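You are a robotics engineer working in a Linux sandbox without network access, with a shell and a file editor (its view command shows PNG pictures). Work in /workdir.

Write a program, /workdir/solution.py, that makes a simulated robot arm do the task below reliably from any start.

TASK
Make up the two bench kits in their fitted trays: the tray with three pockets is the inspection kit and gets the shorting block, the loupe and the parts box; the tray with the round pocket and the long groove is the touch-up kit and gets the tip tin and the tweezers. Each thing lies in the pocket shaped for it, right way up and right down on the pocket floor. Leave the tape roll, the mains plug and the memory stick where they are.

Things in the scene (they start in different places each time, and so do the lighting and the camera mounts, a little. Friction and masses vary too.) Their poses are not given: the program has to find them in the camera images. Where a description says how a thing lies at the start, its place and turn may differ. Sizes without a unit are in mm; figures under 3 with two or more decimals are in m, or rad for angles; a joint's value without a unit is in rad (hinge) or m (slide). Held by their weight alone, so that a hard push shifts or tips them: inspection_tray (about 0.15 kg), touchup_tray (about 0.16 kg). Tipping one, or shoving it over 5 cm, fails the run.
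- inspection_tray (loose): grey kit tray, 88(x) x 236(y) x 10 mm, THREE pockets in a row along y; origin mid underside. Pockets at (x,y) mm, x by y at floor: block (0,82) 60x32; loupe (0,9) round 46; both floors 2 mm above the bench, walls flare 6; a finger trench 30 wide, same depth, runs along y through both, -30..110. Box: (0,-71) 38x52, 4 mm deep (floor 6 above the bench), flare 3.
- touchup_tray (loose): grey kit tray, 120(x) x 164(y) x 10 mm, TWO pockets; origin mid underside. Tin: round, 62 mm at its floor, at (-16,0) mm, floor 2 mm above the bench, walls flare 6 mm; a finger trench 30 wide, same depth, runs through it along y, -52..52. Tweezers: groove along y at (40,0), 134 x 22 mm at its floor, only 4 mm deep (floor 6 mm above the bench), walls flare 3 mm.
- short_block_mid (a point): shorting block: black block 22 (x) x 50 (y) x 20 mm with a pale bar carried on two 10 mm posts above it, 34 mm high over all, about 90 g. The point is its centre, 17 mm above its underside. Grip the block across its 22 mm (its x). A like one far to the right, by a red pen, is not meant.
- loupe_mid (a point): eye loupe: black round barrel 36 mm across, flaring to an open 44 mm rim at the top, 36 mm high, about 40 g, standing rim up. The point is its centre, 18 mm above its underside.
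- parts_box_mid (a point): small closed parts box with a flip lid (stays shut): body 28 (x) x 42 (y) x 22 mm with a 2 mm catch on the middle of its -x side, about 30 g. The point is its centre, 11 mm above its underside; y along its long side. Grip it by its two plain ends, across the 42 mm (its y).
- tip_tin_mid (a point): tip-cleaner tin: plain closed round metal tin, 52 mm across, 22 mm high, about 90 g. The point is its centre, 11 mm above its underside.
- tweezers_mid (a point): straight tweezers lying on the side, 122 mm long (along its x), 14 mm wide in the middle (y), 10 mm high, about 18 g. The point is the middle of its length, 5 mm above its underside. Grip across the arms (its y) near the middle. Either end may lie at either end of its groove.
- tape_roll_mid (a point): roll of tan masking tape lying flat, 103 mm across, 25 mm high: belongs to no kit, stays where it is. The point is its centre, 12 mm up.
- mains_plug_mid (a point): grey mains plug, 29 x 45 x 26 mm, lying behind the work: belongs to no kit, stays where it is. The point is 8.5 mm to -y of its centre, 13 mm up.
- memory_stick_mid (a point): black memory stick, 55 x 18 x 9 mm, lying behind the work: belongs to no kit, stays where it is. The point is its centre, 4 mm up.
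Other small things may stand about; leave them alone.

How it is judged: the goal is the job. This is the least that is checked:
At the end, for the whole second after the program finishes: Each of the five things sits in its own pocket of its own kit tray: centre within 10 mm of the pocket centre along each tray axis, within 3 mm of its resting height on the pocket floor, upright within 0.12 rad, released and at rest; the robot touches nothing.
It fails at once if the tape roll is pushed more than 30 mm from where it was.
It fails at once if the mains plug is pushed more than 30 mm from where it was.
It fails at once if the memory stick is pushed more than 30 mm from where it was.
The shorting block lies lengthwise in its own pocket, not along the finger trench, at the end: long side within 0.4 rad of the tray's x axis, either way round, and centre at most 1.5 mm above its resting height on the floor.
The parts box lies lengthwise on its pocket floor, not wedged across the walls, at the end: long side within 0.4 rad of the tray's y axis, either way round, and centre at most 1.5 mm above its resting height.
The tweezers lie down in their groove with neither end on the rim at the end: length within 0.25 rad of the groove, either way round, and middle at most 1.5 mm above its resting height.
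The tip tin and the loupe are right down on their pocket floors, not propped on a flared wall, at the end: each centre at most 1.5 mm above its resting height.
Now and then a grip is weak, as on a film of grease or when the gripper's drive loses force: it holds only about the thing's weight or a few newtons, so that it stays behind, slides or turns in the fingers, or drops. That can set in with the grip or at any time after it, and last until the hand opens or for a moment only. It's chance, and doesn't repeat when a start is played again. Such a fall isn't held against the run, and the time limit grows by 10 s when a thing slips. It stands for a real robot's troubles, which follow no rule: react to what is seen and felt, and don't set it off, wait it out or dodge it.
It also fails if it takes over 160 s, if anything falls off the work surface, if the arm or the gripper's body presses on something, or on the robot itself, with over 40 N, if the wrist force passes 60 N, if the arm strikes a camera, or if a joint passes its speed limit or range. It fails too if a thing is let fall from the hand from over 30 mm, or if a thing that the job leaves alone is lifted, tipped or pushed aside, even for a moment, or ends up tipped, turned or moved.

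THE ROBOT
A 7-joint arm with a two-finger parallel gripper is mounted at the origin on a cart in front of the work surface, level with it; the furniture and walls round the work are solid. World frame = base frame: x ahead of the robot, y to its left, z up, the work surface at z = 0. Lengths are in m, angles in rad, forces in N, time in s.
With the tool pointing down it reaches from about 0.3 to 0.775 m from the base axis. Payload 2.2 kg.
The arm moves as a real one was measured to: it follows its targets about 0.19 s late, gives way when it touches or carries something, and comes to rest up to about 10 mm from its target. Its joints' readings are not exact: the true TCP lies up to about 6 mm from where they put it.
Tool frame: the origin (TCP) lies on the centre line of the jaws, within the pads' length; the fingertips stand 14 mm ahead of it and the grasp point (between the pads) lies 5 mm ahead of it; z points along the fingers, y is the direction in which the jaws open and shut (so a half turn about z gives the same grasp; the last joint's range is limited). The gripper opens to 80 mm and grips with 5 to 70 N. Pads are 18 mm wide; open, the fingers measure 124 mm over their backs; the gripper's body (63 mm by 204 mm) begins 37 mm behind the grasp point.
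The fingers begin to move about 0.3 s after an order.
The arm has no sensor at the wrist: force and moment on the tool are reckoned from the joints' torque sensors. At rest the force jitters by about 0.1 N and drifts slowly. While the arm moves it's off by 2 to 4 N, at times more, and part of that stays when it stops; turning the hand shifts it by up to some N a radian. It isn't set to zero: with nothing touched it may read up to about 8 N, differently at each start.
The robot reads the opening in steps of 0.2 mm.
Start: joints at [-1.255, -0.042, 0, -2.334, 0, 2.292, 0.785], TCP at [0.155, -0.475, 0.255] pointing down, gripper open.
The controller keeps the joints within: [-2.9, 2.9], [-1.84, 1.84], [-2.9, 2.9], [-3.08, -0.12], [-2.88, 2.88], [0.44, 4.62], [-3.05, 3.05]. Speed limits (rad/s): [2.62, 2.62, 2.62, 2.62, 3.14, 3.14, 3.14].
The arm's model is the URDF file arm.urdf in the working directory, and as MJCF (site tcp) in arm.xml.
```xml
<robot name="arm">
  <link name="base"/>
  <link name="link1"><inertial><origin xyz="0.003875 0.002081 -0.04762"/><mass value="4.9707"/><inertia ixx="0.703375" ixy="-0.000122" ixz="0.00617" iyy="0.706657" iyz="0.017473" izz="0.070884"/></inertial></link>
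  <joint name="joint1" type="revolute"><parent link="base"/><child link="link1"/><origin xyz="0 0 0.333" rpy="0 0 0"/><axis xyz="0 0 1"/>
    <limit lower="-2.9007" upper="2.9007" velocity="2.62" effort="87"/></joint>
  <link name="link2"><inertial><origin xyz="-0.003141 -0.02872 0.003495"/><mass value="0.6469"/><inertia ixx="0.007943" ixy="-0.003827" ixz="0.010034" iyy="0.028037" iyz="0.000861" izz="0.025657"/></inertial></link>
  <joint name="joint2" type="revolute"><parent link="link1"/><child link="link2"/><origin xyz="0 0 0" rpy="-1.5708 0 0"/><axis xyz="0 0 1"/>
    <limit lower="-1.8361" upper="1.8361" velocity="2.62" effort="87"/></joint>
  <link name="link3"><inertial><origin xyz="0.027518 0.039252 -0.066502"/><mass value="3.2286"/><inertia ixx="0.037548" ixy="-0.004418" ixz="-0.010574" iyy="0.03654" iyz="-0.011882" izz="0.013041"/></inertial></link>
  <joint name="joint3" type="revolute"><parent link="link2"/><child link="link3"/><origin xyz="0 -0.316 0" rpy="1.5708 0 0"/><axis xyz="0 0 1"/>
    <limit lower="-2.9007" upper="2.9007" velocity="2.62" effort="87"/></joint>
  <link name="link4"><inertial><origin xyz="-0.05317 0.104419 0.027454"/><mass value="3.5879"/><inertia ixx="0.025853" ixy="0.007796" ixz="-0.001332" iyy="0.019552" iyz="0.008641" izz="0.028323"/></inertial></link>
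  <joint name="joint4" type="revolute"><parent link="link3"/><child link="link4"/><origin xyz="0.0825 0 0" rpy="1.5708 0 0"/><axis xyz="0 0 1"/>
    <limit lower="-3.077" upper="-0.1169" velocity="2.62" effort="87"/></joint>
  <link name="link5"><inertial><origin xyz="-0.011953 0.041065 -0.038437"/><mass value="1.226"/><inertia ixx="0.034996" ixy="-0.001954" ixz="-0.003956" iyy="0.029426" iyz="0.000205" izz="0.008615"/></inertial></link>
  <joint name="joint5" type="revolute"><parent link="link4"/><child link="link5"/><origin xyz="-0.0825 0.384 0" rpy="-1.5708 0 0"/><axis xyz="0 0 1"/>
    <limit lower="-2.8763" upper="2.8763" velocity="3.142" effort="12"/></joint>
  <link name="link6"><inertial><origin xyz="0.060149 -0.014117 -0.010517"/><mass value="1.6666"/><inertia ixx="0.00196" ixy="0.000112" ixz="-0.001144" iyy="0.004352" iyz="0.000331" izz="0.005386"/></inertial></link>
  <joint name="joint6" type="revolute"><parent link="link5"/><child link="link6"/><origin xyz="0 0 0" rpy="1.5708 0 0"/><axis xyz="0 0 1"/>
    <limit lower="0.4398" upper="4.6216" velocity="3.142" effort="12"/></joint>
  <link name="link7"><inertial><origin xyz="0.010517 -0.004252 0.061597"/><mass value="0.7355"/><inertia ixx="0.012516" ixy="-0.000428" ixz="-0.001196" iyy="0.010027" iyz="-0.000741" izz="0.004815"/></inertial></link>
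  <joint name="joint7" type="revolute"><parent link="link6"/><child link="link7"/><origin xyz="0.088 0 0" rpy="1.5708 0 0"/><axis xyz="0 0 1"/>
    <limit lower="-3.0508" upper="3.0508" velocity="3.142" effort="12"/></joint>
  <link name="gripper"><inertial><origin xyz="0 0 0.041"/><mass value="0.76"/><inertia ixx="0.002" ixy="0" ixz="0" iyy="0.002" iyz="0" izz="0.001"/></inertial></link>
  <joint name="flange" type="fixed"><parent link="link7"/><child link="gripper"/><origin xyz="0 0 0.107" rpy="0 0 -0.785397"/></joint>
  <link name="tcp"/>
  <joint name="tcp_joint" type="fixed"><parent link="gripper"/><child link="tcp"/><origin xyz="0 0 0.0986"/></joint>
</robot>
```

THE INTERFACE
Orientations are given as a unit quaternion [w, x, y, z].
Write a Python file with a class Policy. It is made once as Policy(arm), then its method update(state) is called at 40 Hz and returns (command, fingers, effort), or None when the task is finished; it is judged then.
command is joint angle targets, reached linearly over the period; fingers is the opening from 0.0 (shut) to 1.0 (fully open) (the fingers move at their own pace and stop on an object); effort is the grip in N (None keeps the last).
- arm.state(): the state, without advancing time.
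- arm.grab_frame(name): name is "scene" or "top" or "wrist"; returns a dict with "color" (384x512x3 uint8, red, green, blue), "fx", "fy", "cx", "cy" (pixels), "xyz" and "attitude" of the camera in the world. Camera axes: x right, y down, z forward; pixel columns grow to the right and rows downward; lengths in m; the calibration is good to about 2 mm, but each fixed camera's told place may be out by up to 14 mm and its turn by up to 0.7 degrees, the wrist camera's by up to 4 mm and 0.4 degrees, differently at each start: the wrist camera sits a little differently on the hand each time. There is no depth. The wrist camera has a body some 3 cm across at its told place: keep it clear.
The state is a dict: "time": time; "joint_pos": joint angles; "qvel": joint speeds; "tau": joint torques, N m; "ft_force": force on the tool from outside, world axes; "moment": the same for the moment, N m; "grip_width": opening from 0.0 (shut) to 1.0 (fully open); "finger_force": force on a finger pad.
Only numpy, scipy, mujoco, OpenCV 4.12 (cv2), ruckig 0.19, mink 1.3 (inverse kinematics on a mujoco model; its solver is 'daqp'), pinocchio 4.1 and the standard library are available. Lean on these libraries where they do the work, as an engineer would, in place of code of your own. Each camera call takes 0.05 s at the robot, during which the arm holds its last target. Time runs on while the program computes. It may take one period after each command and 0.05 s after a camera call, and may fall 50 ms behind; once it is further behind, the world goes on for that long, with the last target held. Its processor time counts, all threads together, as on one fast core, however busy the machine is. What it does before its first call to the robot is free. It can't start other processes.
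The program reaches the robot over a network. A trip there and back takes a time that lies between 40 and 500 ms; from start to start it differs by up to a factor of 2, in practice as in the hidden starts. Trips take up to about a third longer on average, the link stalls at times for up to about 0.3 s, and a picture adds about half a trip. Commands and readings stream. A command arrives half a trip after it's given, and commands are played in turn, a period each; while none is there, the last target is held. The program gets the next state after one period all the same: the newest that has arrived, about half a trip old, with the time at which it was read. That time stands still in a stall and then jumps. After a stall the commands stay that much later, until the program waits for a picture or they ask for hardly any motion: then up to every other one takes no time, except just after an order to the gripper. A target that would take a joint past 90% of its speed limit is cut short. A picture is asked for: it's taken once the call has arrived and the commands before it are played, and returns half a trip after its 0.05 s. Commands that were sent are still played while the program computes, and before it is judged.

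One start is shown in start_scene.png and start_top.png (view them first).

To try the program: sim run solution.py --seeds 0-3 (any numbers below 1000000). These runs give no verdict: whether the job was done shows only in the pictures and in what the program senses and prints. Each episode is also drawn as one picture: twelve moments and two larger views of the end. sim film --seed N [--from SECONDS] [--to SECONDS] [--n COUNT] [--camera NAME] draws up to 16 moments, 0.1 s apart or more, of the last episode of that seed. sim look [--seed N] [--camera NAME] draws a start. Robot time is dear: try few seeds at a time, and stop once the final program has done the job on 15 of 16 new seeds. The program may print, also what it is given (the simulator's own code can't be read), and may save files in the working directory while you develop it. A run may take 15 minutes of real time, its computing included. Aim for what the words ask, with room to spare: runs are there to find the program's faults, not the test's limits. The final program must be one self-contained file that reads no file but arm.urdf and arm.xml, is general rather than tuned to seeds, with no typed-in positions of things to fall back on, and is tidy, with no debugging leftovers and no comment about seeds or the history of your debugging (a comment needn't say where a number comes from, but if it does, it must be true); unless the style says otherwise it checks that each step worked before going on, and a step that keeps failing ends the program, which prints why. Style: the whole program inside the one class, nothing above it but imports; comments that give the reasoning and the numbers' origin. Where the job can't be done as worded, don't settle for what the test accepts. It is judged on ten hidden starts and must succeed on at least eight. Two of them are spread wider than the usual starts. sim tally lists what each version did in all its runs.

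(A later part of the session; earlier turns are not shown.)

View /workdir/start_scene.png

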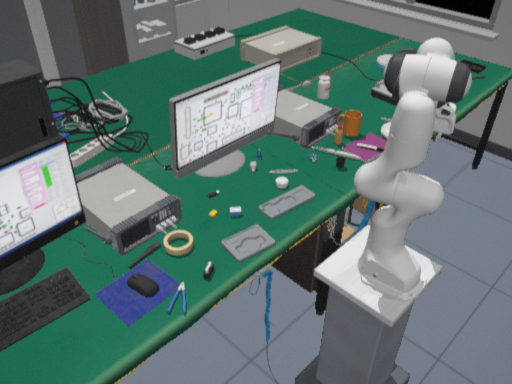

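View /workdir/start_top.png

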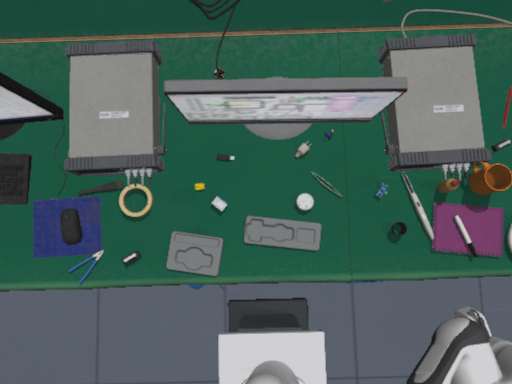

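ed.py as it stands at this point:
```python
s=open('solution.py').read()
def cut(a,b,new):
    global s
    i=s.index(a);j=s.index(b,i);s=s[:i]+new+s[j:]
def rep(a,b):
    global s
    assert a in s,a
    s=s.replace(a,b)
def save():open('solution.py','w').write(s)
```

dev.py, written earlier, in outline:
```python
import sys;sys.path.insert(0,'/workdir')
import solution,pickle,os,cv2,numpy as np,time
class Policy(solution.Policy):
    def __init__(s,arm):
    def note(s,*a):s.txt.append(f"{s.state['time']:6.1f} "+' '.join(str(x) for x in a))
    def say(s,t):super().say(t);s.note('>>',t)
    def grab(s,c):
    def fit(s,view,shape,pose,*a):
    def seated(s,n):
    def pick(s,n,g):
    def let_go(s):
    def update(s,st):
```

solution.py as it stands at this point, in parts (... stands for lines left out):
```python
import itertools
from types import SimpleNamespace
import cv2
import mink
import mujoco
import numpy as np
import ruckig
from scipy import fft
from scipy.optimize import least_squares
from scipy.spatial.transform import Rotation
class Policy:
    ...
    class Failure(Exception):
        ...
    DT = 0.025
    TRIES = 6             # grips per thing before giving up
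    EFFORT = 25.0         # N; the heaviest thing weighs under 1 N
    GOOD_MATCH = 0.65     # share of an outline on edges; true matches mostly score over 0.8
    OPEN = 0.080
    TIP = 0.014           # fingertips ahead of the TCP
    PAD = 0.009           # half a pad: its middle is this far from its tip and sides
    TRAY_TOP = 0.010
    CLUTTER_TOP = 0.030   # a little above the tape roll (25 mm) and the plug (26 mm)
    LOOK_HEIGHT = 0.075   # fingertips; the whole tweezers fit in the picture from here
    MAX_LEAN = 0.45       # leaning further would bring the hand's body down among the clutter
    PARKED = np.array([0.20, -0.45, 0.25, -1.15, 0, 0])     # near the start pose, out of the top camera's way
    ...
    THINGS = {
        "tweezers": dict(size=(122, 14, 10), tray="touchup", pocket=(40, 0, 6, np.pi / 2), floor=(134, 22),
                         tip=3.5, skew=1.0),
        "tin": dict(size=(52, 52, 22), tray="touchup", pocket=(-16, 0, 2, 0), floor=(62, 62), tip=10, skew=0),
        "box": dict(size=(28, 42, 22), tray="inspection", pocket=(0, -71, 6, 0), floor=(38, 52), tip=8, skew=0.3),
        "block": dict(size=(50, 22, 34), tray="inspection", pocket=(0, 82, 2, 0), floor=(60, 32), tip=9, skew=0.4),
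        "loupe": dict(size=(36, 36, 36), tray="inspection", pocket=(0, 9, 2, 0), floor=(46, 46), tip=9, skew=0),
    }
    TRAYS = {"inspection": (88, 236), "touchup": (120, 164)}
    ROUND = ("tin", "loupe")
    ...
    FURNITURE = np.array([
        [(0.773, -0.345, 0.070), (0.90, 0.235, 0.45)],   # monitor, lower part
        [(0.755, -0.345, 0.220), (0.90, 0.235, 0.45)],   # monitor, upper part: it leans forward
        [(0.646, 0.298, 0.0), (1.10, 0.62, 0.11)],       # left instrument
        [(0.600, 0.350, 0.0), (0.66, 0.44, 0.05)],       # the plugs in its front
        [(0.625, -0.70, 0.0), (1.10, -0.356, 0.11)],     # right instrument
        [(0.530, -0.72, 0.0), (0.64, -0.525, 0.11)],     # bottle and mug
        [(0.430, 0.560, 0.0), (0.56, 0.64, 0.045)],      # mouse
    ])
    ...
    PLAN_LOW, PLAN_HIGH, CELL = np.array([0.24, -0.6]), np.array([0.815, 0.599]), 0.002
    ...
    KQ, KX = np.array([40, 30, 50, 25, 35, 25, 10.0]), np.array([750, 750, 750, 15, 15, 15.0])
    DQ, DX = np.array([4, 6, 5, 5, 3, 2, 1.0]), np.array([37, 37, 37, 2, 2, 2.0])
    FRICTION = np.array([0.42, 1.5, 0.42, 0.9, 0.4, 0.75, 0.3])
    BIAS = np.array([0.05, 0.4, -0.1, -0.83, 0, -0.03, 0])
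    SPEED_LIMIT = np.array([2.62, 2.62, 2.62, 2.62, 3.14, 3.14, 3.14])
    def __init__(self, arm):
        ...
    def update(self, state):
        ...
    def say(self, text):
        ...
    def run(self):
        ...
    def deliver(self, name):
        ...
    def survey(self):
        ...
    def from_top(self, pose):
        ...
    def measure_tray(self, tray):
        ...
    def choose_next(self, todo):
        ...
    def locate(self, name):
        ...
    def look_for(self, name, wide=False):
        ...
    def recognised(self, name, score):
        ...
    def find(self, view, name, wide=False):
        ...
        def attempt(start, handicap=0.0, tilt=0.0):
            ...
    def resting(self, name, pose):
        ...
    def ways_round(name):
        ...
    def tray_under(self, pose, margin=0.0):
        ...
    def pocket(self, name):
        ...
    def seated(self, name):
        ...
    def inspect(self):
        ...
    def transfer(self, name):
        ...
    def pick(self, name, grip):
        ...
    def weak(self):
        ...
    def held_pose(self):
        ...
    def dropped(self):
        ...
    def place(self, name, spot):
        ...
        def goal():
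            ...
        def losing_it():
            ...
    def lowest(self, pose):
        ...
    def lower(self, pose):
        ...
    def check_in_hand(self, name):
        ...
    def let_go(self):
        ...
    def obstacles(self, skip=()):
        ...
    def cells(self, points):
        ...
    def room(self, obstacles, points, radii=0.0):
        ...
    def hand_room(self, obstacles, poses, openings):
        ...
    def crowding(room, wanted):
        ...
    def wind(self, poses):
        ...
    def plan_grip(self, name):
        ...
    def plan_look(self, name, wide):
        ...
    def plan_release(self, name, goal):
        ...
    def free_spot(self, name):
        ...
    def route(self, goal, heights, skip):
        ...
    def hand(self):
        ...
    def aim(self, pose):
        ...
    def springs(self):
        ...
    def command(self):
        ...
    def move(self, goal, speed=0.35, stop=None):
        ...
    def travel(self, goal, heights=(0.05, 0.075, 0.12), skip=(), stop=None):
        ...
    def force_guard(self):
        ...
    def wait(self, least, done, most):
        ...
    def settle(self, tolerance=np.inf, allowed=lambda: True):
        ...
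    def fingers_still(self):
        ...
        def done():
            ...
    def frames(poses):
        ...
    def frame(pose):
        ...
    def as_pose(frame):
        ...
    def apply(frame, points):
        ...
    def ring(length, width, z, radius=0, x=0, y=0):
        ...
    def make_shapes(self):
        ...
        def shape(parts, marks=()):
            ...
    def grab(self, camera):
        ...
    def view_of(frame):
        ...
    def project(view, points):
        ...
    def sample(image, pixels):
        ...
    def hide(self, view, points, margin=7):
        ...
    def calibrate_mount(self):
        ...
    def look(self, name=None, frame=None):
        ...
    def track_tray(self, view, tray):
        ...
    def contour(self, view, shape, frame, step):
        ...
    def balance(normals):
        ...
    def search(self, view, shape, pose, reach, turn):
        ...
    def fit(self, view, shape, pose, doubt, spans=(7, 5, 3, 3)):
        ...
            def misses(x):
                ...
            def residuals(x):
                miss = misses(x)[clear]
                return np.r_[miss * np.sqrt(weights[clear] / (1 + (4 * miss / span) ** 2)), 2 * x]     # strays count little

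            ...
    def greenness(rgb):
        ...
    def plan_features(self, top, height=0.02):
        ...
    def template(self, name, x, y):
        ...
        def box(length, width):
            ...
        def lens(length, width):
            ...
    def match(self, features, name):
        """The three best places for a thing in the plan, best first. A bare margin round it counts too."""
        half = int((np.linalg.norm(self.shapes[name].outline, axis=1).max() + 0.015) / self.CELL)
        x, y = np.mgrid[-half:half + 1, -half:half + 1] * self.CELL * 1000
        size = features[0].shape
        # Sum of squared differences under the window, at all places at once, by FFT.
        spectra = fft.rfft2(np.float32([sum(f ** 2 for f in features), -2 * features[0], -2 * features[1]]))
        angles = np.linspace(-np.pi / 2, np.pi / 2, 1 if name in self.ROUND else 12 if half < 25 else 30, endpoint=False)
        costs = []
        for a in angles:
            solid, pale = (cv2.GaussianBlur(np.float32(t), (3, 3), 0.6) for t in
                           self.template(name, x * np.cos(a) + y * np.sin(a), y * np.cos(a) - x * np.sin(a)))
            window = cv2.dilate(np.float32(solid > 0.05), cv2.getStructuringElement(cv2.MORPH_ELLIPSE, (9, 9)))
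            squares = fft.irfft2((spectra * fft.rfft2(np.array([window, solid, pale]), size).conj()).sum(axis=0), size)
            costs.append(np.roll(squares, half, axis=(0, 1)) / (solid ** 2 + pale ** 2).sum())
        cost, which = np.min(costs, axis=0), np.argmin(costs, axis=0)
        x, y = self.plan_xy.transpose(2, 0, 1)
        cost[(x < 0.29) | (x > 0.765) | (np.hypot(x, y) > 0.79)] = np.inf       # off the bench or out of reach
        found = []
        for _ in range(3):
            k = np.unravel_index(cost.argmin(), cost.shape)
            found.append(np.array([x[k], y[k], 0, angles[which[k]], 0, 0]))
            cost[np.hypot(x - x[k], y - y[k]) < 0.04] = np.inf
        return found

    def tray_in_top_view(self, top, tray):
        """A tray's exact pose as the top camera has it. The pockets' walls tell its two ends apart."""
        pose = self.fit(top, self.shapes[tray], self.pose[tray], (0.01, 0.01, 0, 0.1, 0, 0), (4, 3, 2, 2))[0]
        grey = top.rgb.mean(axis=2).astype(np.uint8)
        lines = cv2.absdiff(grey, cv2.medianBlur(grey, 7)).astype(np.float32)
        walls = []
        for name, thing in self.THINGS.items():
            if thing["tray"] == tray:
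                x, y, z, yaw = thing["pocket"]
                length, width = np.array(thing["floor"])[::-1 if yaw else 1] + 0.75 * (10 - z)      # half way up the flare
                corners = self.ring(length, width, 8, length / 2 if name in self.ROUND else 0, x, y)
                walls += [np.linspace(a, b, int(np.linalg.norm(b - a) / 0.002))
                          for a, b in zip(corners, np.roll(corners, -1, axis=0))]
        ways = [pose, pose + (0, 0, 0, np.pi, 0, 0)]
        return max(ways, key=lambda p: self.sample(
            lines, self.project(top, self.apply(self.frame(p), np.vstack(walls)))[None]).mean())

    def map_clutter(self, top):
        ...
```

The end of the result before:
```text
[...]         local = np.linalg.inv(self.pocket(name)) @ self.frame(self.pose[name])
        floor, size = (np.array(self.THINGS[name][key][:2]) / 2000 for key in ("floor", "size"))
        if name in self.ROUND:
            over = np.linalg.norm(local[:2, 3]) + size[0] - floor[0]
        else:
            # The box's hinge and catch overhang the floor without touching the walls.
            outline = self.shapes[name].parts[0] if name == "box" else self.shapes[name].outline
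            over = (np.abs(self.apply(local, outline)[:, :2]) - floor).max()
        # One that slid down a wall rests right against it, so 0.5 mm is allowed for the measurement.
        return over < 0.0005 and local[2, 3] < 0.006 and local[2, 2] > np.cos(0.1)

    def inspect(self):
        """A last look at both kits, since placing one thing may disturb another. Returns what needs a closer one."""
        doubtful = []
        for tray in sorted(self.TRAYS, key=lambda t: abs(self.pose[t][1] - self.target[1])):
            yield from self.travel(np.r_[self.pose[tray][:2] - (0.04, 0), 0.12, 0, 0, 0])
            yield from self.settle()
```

```bash
cd /workdir && python - <<'E'
from ed import *
rep('''                miss = misses(x)[clear]
                return np.r_[miss * np.sqrt(weights[clear] / (1 + (4 * miss / span) ** 2)), 2 * x]     # strays count little
''','''                """Strays count little; the last terms keep the pose within its doubt."""
                miss = misses(x)[clear]
                return np.r_[miss * np.sqrt(weights[clear] / (1 + (4 * miss / span) ** 2)), 2 * x]
''')
rep('''        angles = np.linspace(-np.pi / 2, np.pi / 2, 1 if name in self.ROUND else 12 if half < 25 else 30, endpoint=False)
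''','''        count = 1 if name in self.ROUND else 12 if half < 25 else 30
        angles = np.linspace(-np.pi / 2, np.pi / 2, count, endpoint=False)
''')
rep('''                length, width = np.array(thing["floor"])[::-1 if yaw else 1] + 0.75 * (10 - z)      # half way up the flare
''','''                length, width = np.array(thing["floor"])[::-1 if yaw else 1] + 0.75 * (10 - z)  # mid flare
''')
save()
E
awk 'length>120{print FILENAME": "FNR": "length}' solution.py; sim run solution.py --seeds 200-203 2>&1 | tail -70
cat > ends.py <<'E'
import cv2,numpy as np,sys,glob,os
e=[cv2.imread(max(glob.glob(f'/workdir/pics/film_*_{s}.png'),key=os.path.getmtime))[675:] for s in sys.argv[1:]]
cv2.imwrite('/workdir/m.png',np.vstack([np.hstack(e[k:k+2]) for k in range(0,len(e),2)]))
E
python ends.py 200 201 202 203
```

View /workdir/m.png

```text
seed 200: ran (77.82 s, 4.95 s of it while the program computed)
  peaks (forces smoothed over 0.04 s; joint_speed as a share of its limit): {'wrist_N': 9.21, 'joint_speed': 0.66}
  printed:
      13.8 s  the tweezers has shifted in the fingers
      17.7 s  tweezers seated
      26.7 s  can't make out the tin in the fingers (match 0.34): taking it to be as gripped
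      31.4 s  tin seated
      44.5 s  box seated
      60.7 s  block seated
      72.4 s  loupe seated
      76.0 s  both kits are complete
seed 201: ran (91.64 s, 5.17 s of it while the program computed)
  peaks (forces smoothed over 0.04 s; joint_speed as a share of its limit): {'wrist_N': 6.88, 'joint_speed': 0.64}
  printed:
      15.2 s  the tweezers has shifted in the fingers
      20.6 s  tweezers seated
      34.5 s  tin seated
      50.4 s  box seated
      69.7 s  block seated
      84.1 s  loupe seated
      89.8 s  both kits are complete
seed 202: ran (94.37 s, 6.1 s of it while the program computed)
  peaks (forces smoothed over 0.04 s; joint_speed as a share of its limit): {'wrist_N': 9.65, 'joint_speed': 0.62}
  printed:
      18.7 s  tweezers seated
      23.9 s  weak grip on the tin: putting it back to grip it afresh
      37.1 s  tin seated
      49.0 s  box seated
      64.1 s  block seated
      87.3 s  loupe seated
      92.8 s  both kits are complete
seed 203: ran (77.98 s, 6.72 s of it while the program computed)
  peaks (forces smoothed over 0.04 s; joint_speed as a share of its limit): {'wrist_N': 7.39, 'joint_speed': 0.65}
  printed:
      18.6 s  tweezers seated
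      33.1 s  tin seated
      45.3 s  block seated
      57.3 s  loupe seated
      66.5 s  the box has shifted in the fingers
      72.3 s  box seated
      76.3 s  both kits are complete
seed 200 drawn, picture: /workdir/pics/film_33_200.png
seed 201 drawn, picture: /workdir/pics/film_33_201.png
seed 202 drawn, picture: /workdir/pics/film_33_202.png
seed 203 drawn, picture: /workdir/pics/film_33_203.png
4 run
```

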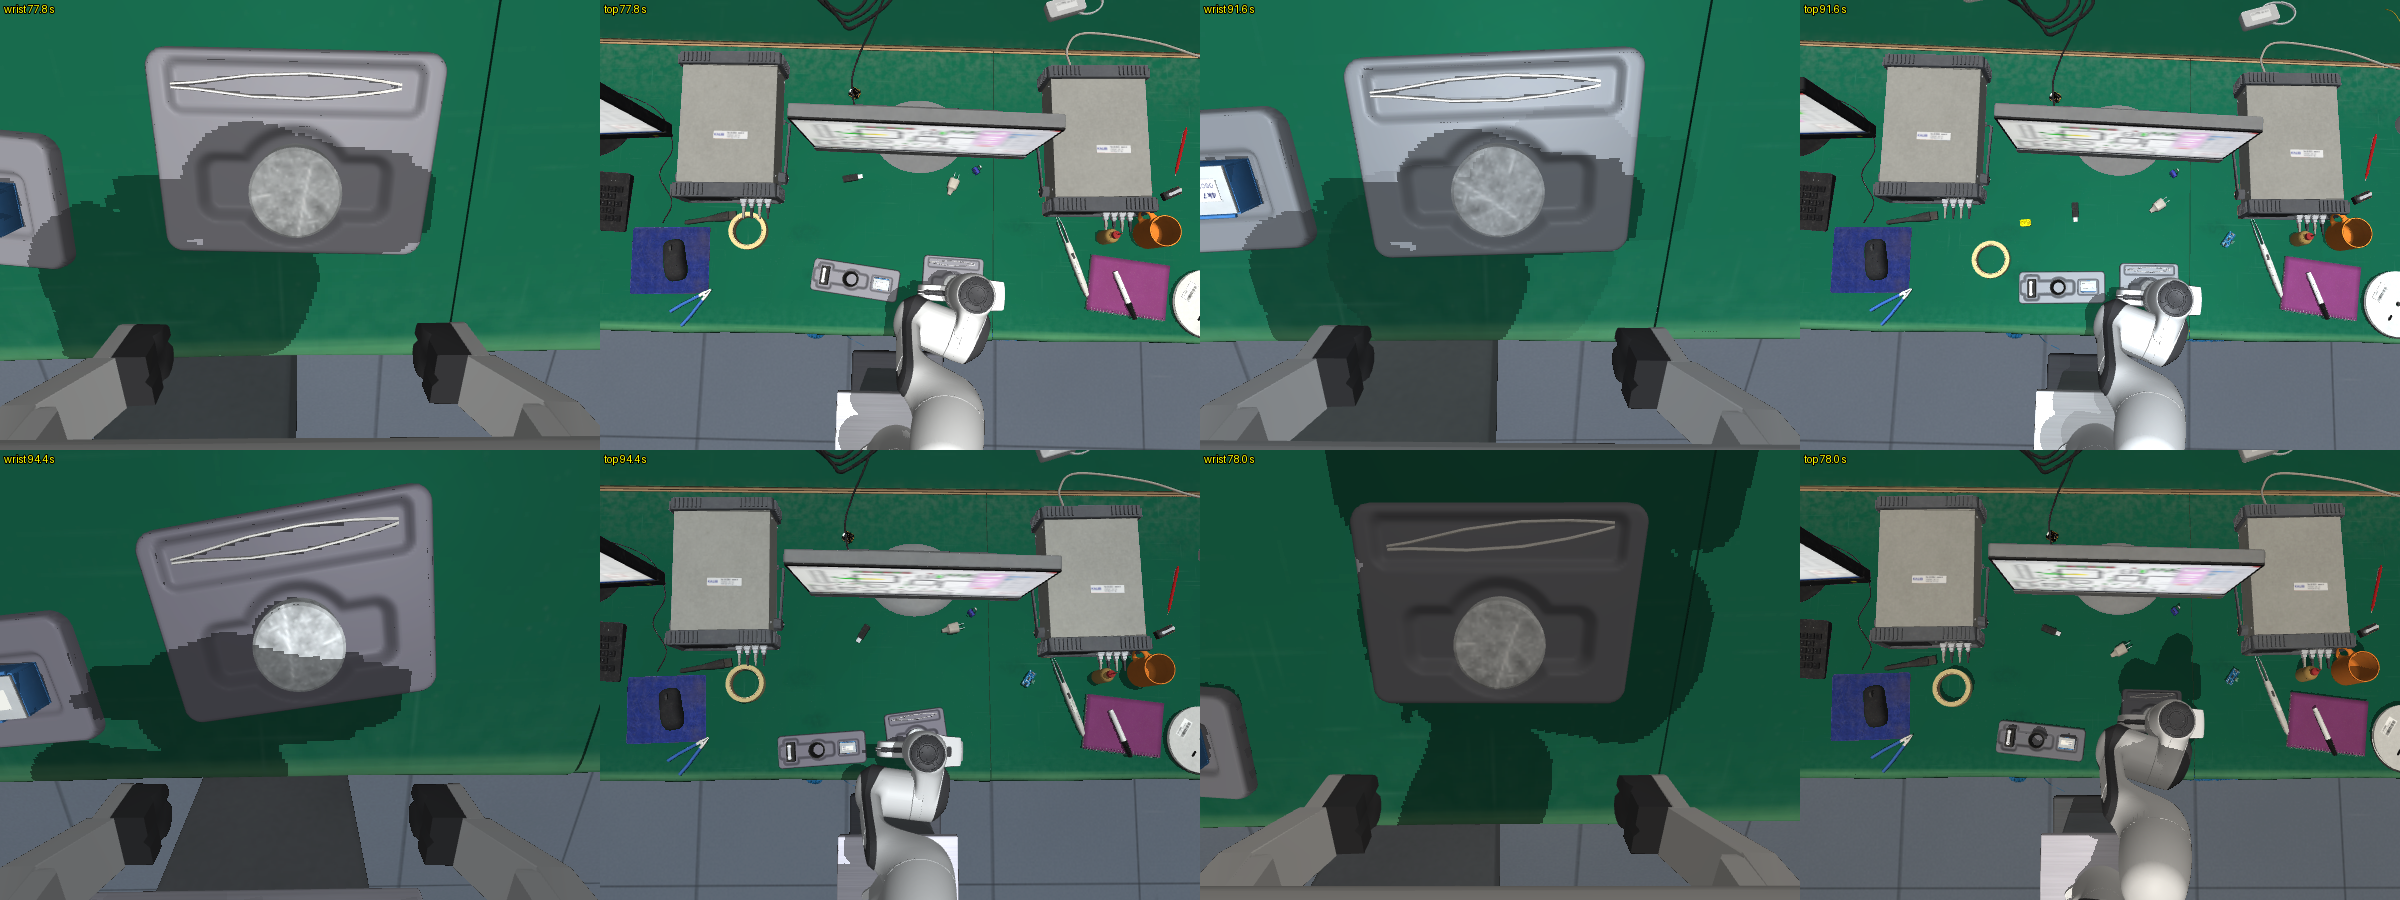

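```bash
cd /workdir && rm runs/*; cat > short.py <<'E'
import sys;sys.path.insert(0,'/workdir')
import dev
class Policy(dev.Policy):
    def run(s):
        yield from s.survey();yield from s.deliver('tweezers')
E
sim run short.py --seeds 200,201 2>&1 | grep -v drawn; sim run dev.py --seeds 202 | grep -v drawn; cp runs/*.pkl old/; for f in runs/*.txt; do echo $f; grep "tweezers" $f | cut -c1-130 | head -14; done;  grep -h "loupe" runs/*.txt | cut -c1-130; python inh.py 'runs/*.pkl' tweezers;cp m.png m1.png;  python inh.py 'runs/*.pkl' tweezers t >/dev/null; python -c "
import cv2,numpy as np
cv2.imwrite('m.png',cv2.resize(np.vstack([cv2.imread('m1.png'),cv2.imread('m.png')])[:,:1200],None,fx=1.6,fy=1.6))"
```

View /workdir/m.png

```text
seed 200: ran (18.65 s, 1.33 s of it while the program computed)
  peaks (forces smoothed over 0.04 s; joint_speed as a share of its limit): {'wrist_N': 2.21, 'joint_speed': 0.66}
  printed:
      12.6 s  the tweezers has shifted in the fingers
      17.0 s  tweezers seated
    log 5999 delay 0.2
seed 201: ran (20.93 s, 1.56 s of it while the program computed)
  peaks (forces smoothed over 0.04 s; joint_speed as a share of its limit): {'wrist_N': 1.99, 'joint_speed': 0.42}
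  printed:
      14.9 s  the tweezers has shifted in the fingers
      19.4 s  tweezers seated
    log 6790 delay 0.3
2 run
seed 202: ran (100.0 s, 5.62 s of it while the program computed)
  peaks (forces smoothed over 0.04 s; joint_speed as a share of its limit): {'wrist_N': 9.56, 'joint_speed': 0.62}
  printed:
      18.0 s  tweezers seated
      30.0 s  tin seated
      35.5 s  weak grip on the box: putting it back to grip it afresh
      41.3 s  weak grip on the box: putting it back to grip it afresh
      53.4 s  box seated
      68.3 s  block seated
      92.3 s  loupe seated
      98.1 s  both kits are complete
    log 4415 delay 0.18
1 run
runs/4415.txt
   7.4   fit 5 tweezers [ 625.2   78.     2.2 1459.9    0.     0. ] 0.69 d [ 1.  -1.2  0.  -6.2  0.   0. ]
   7.4   fit 5 tweezers [ 625.2   78.     2.2 1459.8    0.     0. ] 0.69 d [ 1.   0.8  0.  -6.3  0.   0. ]
   7.4   fit 5 tweezers [ 625.2   78.     2.5 4619.4    0.     0. ] 1.0 d [ 1.   0.8  0.3 11.7  0.   0. ]
   7.4   fit 5 tweezers [ 625.2   78.     2.5 4619.4    0.     0. ] 1.0 d [ 1.   0.8  0.3 11.7  0.   0. ]
   7.4 PICK tweezers 0.0 [ 625.2   78.     6.  1477.8   -0.     0. ] skew 0.0 cross False 32
  13.5   fit 6 tweezers [    0.2     0.2    -4.9 -3123.      0.      3.3] 0.9 d [ 0.   0.2  0.1 18.6  0.   1.9]
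  18.0   fit 7 tweezers [  469.4   -44.6     7.7 -1378.      0.      0. ] 0.99 d [ -1.   -0.4   0.4 -13.    0.    0. ]
  18.0   fit 7 tweezers [  469.4   -44.6     7.7 -1378.      0.      0. ] 0.99 d [ 1.  -0.4  0.4 29.8  0.   0. ]
  18.0   fit 7 tweezers [ 470.1  -44.5    7.3 1758.2    0.     0. ] 0.61 d [ -0.3  -0.3  -0.  -18.4   0.    0. ]
  18.0   fit 7 tweezers [ 469.8  -44.5    7.3 1750.     0.     0. ] 0.62 d [ 1.3 -0.4 -0.1 16.3  0.   0. ]
  18.0 POCKET tweezers [   -0.5    -1.3     0.4 -3109.9    -0.      0. ] True
  18.0 >> tweezers seated
  98.1   fit 25 tweezers [  470.    -42.3     8.6 -1378.5     0.      0. ] 1.0 d [ 0.5  0.3  0.2 -0.5  0.   0. ]
  98.1   fit 25 tweezers [  470.    -42.4     8.5 -1378.5     0.      0. ] 1.0 d [ 0.5  2.3  0.2 -0.5  0.   0. ]
runs/5999.txt
   6.8   fit 5 tweezers [597.  -94.5   2.4 775.    0.    0. ] 0.67 d [-0.9 -0.2 -0.  -0.9  0.   0. ]
   6.8   fit 5 tweezers [596.9 -94.4   2.4 736.7   0.    0. ] 0.66 d [ 1.1 -2.1 -0.   3.6  0.   0. ]
   6.8   fit 5 tweezers [ 597.2  -94.3    2.1 3893.7    0.     0. ] 1.0 d [ -0.6   0.   -0.3 -23.8   0.    0. ]
   6.8   fit 5 tweezers [ 597.2  -94.2    2.1 3893.5    0.     0. ] 1.0 d [ 1.4 -2.  -0.3 18.9  0.   0. ]
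   6.8 PICK tweezers 0.0 [597.2 -94.3   5.6 752.1  -0.    0. ] skew 0.0 cross False 32
  12.6   fit 6 tweezers [   -6.      0.3    -4.8 -3138.2     0.      0.1] 0.85 d [-4.9  0.3  0.   3.4  0.  -0.5]
  12.6 >> the tweezers has shifted in the fingers
  17.0   fit 7 tweezers [  499.5  -141.8     7.7 -1593.7     0.      0. ] 0.99 d [ 1.  -0.4 -0.1  3.1  0.   0. ]
  17.0   fit 7 tweezers [  499.3  -144.8     7.7 -1595.4     0.      0. ] 0.69 d [ 0.8  0.7 -0.1  1.4  0.   0. ]
  17.0   fit 7 tweezers [ 498.9 -140.1    7.3 1566.4    0.     0. ] 0.81 d [ 0.4 -0.6 -0.5 21.6  0.   0. ]
  17.0   fit 7 tweezers [ 499.1 -145.9    7.7 1559.7    0.     0. ] 0.55 d [ 0.6 -0.4 -0.  14.9  0.   0. ]
  17.0 POCKET tweezers [    3.4    -1.     -0.1 -3137.6    -0.      0. ] True
  17.0 >> tweezers seated
runs/6790.txt
   8.1   fit 5 tweezers [ 527.1 -269.2    2.   412.8    0.     0. ] 0.62 d [-0.9 -0.4 -0.1 -6.1  0.   0. ]
   8.1   fit 5 tweezers [ 528.8 -265.6    2.1  457.2    0.     0. ] 0.62 d [ 0.9 -0.9 -0.  38.3  0.   0. ]
   8.1   fit 5 tweezers [ 526.8 -268.3    1.9 3556.4    0.     0. ] 1.0 d [ 0.9  0.5 -0.2 -4.1  0.   0. ]
   8.1   fit 5 tweezers [ 526.2 -267.2    1.8 3582.     0.     0. ] 0.64 d [-1.7 -2.4 -0.3 21.5  0.   0. ]
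   8.1 PICK tweezers 0.0 [ 526.8 -268.3    5.4  414.8   -0.     0. ] skew 0.0 cross False 32
  14.9   fit 6 tweezers [    1.6    -0.     -4.9 -3135.5     0.      1.3] 0.53 d [ 1.6 -0.  -0.1  6.1  0.  -0.1]
  14.9   fit 6 tweezers [   -9.1     0.1    -4.9 -3131.3     0.      0.4] 0.85 d [-4.1  0.1 -0.1 10.3  0.  -1. ]
  14.9 >> the tweezers has shifted in the fingers
  19.4   fit 7 tweezers [  483.2  -127.3     8.9 -1478.6     0.      0. ] 0.72 d [-0.5 -0.4 -0.2  6.4  0.   0. ]
  19.4   fit 7 tweezers [  484.2  -137.4     7.1 -1504.2     0.      0. ] 0.76 d [ 0.5  1.5 -0.1 23.7  0.   0. ]
  19.4   fit 7 tweezers [ 482.2 -128.     7.2 1680.3    0.     0. ] 0.66 d [  0.5   0.9   0.1 -19.1   0.    0. ]
  19.4   fit 7 tweezers [ 484.4 -137.8    7.1 1624.4    0.     0. ] 0.61 d [ 0.8  1.1 -0.  10.7  0.   0. ]
  19.4 POCKET tweezers [    1.3    -1.1    -0.1 -3120.6    -0.      0. ] True
  19.4 >> tweezers seated
  70.9   fit 19 loupe [  549.4  -152.5     2.  -1570.8     0.      0. ] 1.0 d [ 1.1 -0.5 -0.2  0.   0.   0. ]
  70.9   fit 19 loupe [  549.4  -152.5     2.  -1570.8     0.      0. ] 1.0 d [-4.9 -4.5 -0.2  0.   0.   0. ]
  70.9 PICK loupe 0.0 [ 549.4 -152.5   13.7 3141.6   -0.    -0. ] skew 0.0 cross False 61
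  77.5   fit 20 loupe [  0.4   0.8 -11.6   0.    0.    0.3] 1.0 d [0.4 0.8 0.8 0.  0.  0.1]
  82.2   fit 21 loupe [  382.1   208.9     3.8 -3040.      0.      0. ] 1.0 d [ 1.1 -0.5 -0.1  0.   0.   0. ]
  82.2   fit 21 loupe [  382.1   208.9     3.8 -3040.      0.      0. ] 1.0 d [-0.9 -6.5 -0.1  0.   0.   0. ]
  82.2 POCKET loupe [   -1.1    -6.5    -0.1 -3140.7    -0.      0. ] False
  82.2 PICK loupe 0.1 [ 382.1  208.9   13.4 2457.8   -0.    -0. ] skew 0.0 cross False 61
  87.9   fit 22 loupe [ 0.7 -0.4 -9.5  0.   0.  -1.7] 1.0 d [ 0.4 -0.4  0.1  0.   0.  -0.4]
  92.3   fit 23 loupe [  382.7   215.7     3.8 -3040.7     0.      0. ] 1.0 d [ 0.6  0.1 -0.1  0.   0.   0. ]
  92.3   fit 23 loupe [  382.7   215.7     3.8 -3040.7     0.      0. ] 1.0 d [ 0.6  0.1 -0.1  0.   0.   0. ]
  92.3 POCKET loupe [    0.3     0.2    -0.1 -3141.5    -0.      0. ] True
  92.3 >> loupe seated
  95.6   fit 24 loupe [  382.3   216.9     4.5 -3040.7     0.      0. ] 0.8 d [-0.4 -0.8 -0.   0.   0.   0. ]
  95.6   fit 24 loupe [  382.3   216.9     4.5 -3040.7     0.      0. ] 0.8 d [-0.4  1.2 -0.   0.   0.   0. ]
  95.6   fit 24 loupe [  382.3   216.9     4.5 -3040.7     0.      0. ] 0.8 d [-0.   0.   0.3  0.   0.   0. ]
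  95.6   fit 24 loupe [  382.    216.9     4.3 -3040.7    -1.6     9.2] 0.8 d [-0.4 -0.  -0.2  0.  -1.6  9.2]
  95.6   fit 24 loupe [  382.6   216.9     5.3 -3040.7     0.      0. ] 0.88 d [-1.7 -0.  -2.9  0.   0.   0. ]
  95.6   fit 24 loupe [  382.2   216.7     4.6 -3040.7    -6.1     5.3] 0.8 d [-0.4 -0.2 -0.7  0.  -6.1  5.3]
  95.6   fit 24 loupe [  383.7   217.1     8.9 -3040.7     0.      0. ] 0.75 d [-0.6  0.2 -3.3  0.   0.   0. ]
  95.6   fit 24 loupe [  382.6   215.6     6.8 -3040.7   -40.5    18.9] 0.91 d [ -1.1  -1.5  -2.1   0.  -40.5  18.9]
  95.6 POCKET loupe [  -0.2    0.5    0.7 3139.4   -0.     0. ] True
4415 6 tweezers [90.] [ 0.   0.2  0.1 18.6  0.   1.9] [0. 0. 0. 0. 0. 0.] 0.26
  12.6 s  the tweezers has shifted in the fingers
5999 6 tweezers [85.] [-4.9  0.3  0.   3.4  0.  -0.5] [-4.9  0.3  0.   3.4  0.  -0.5] 0.24
  14.9 s  the tweezers has shifted in the fingers
6790 6 tweezers [53. 85.] [ 1.6 -0.  -0.1  6.1  0.  -0.1] [-9.1  0.1 -0.1 10.3  0.  -1. ] 0.26
```

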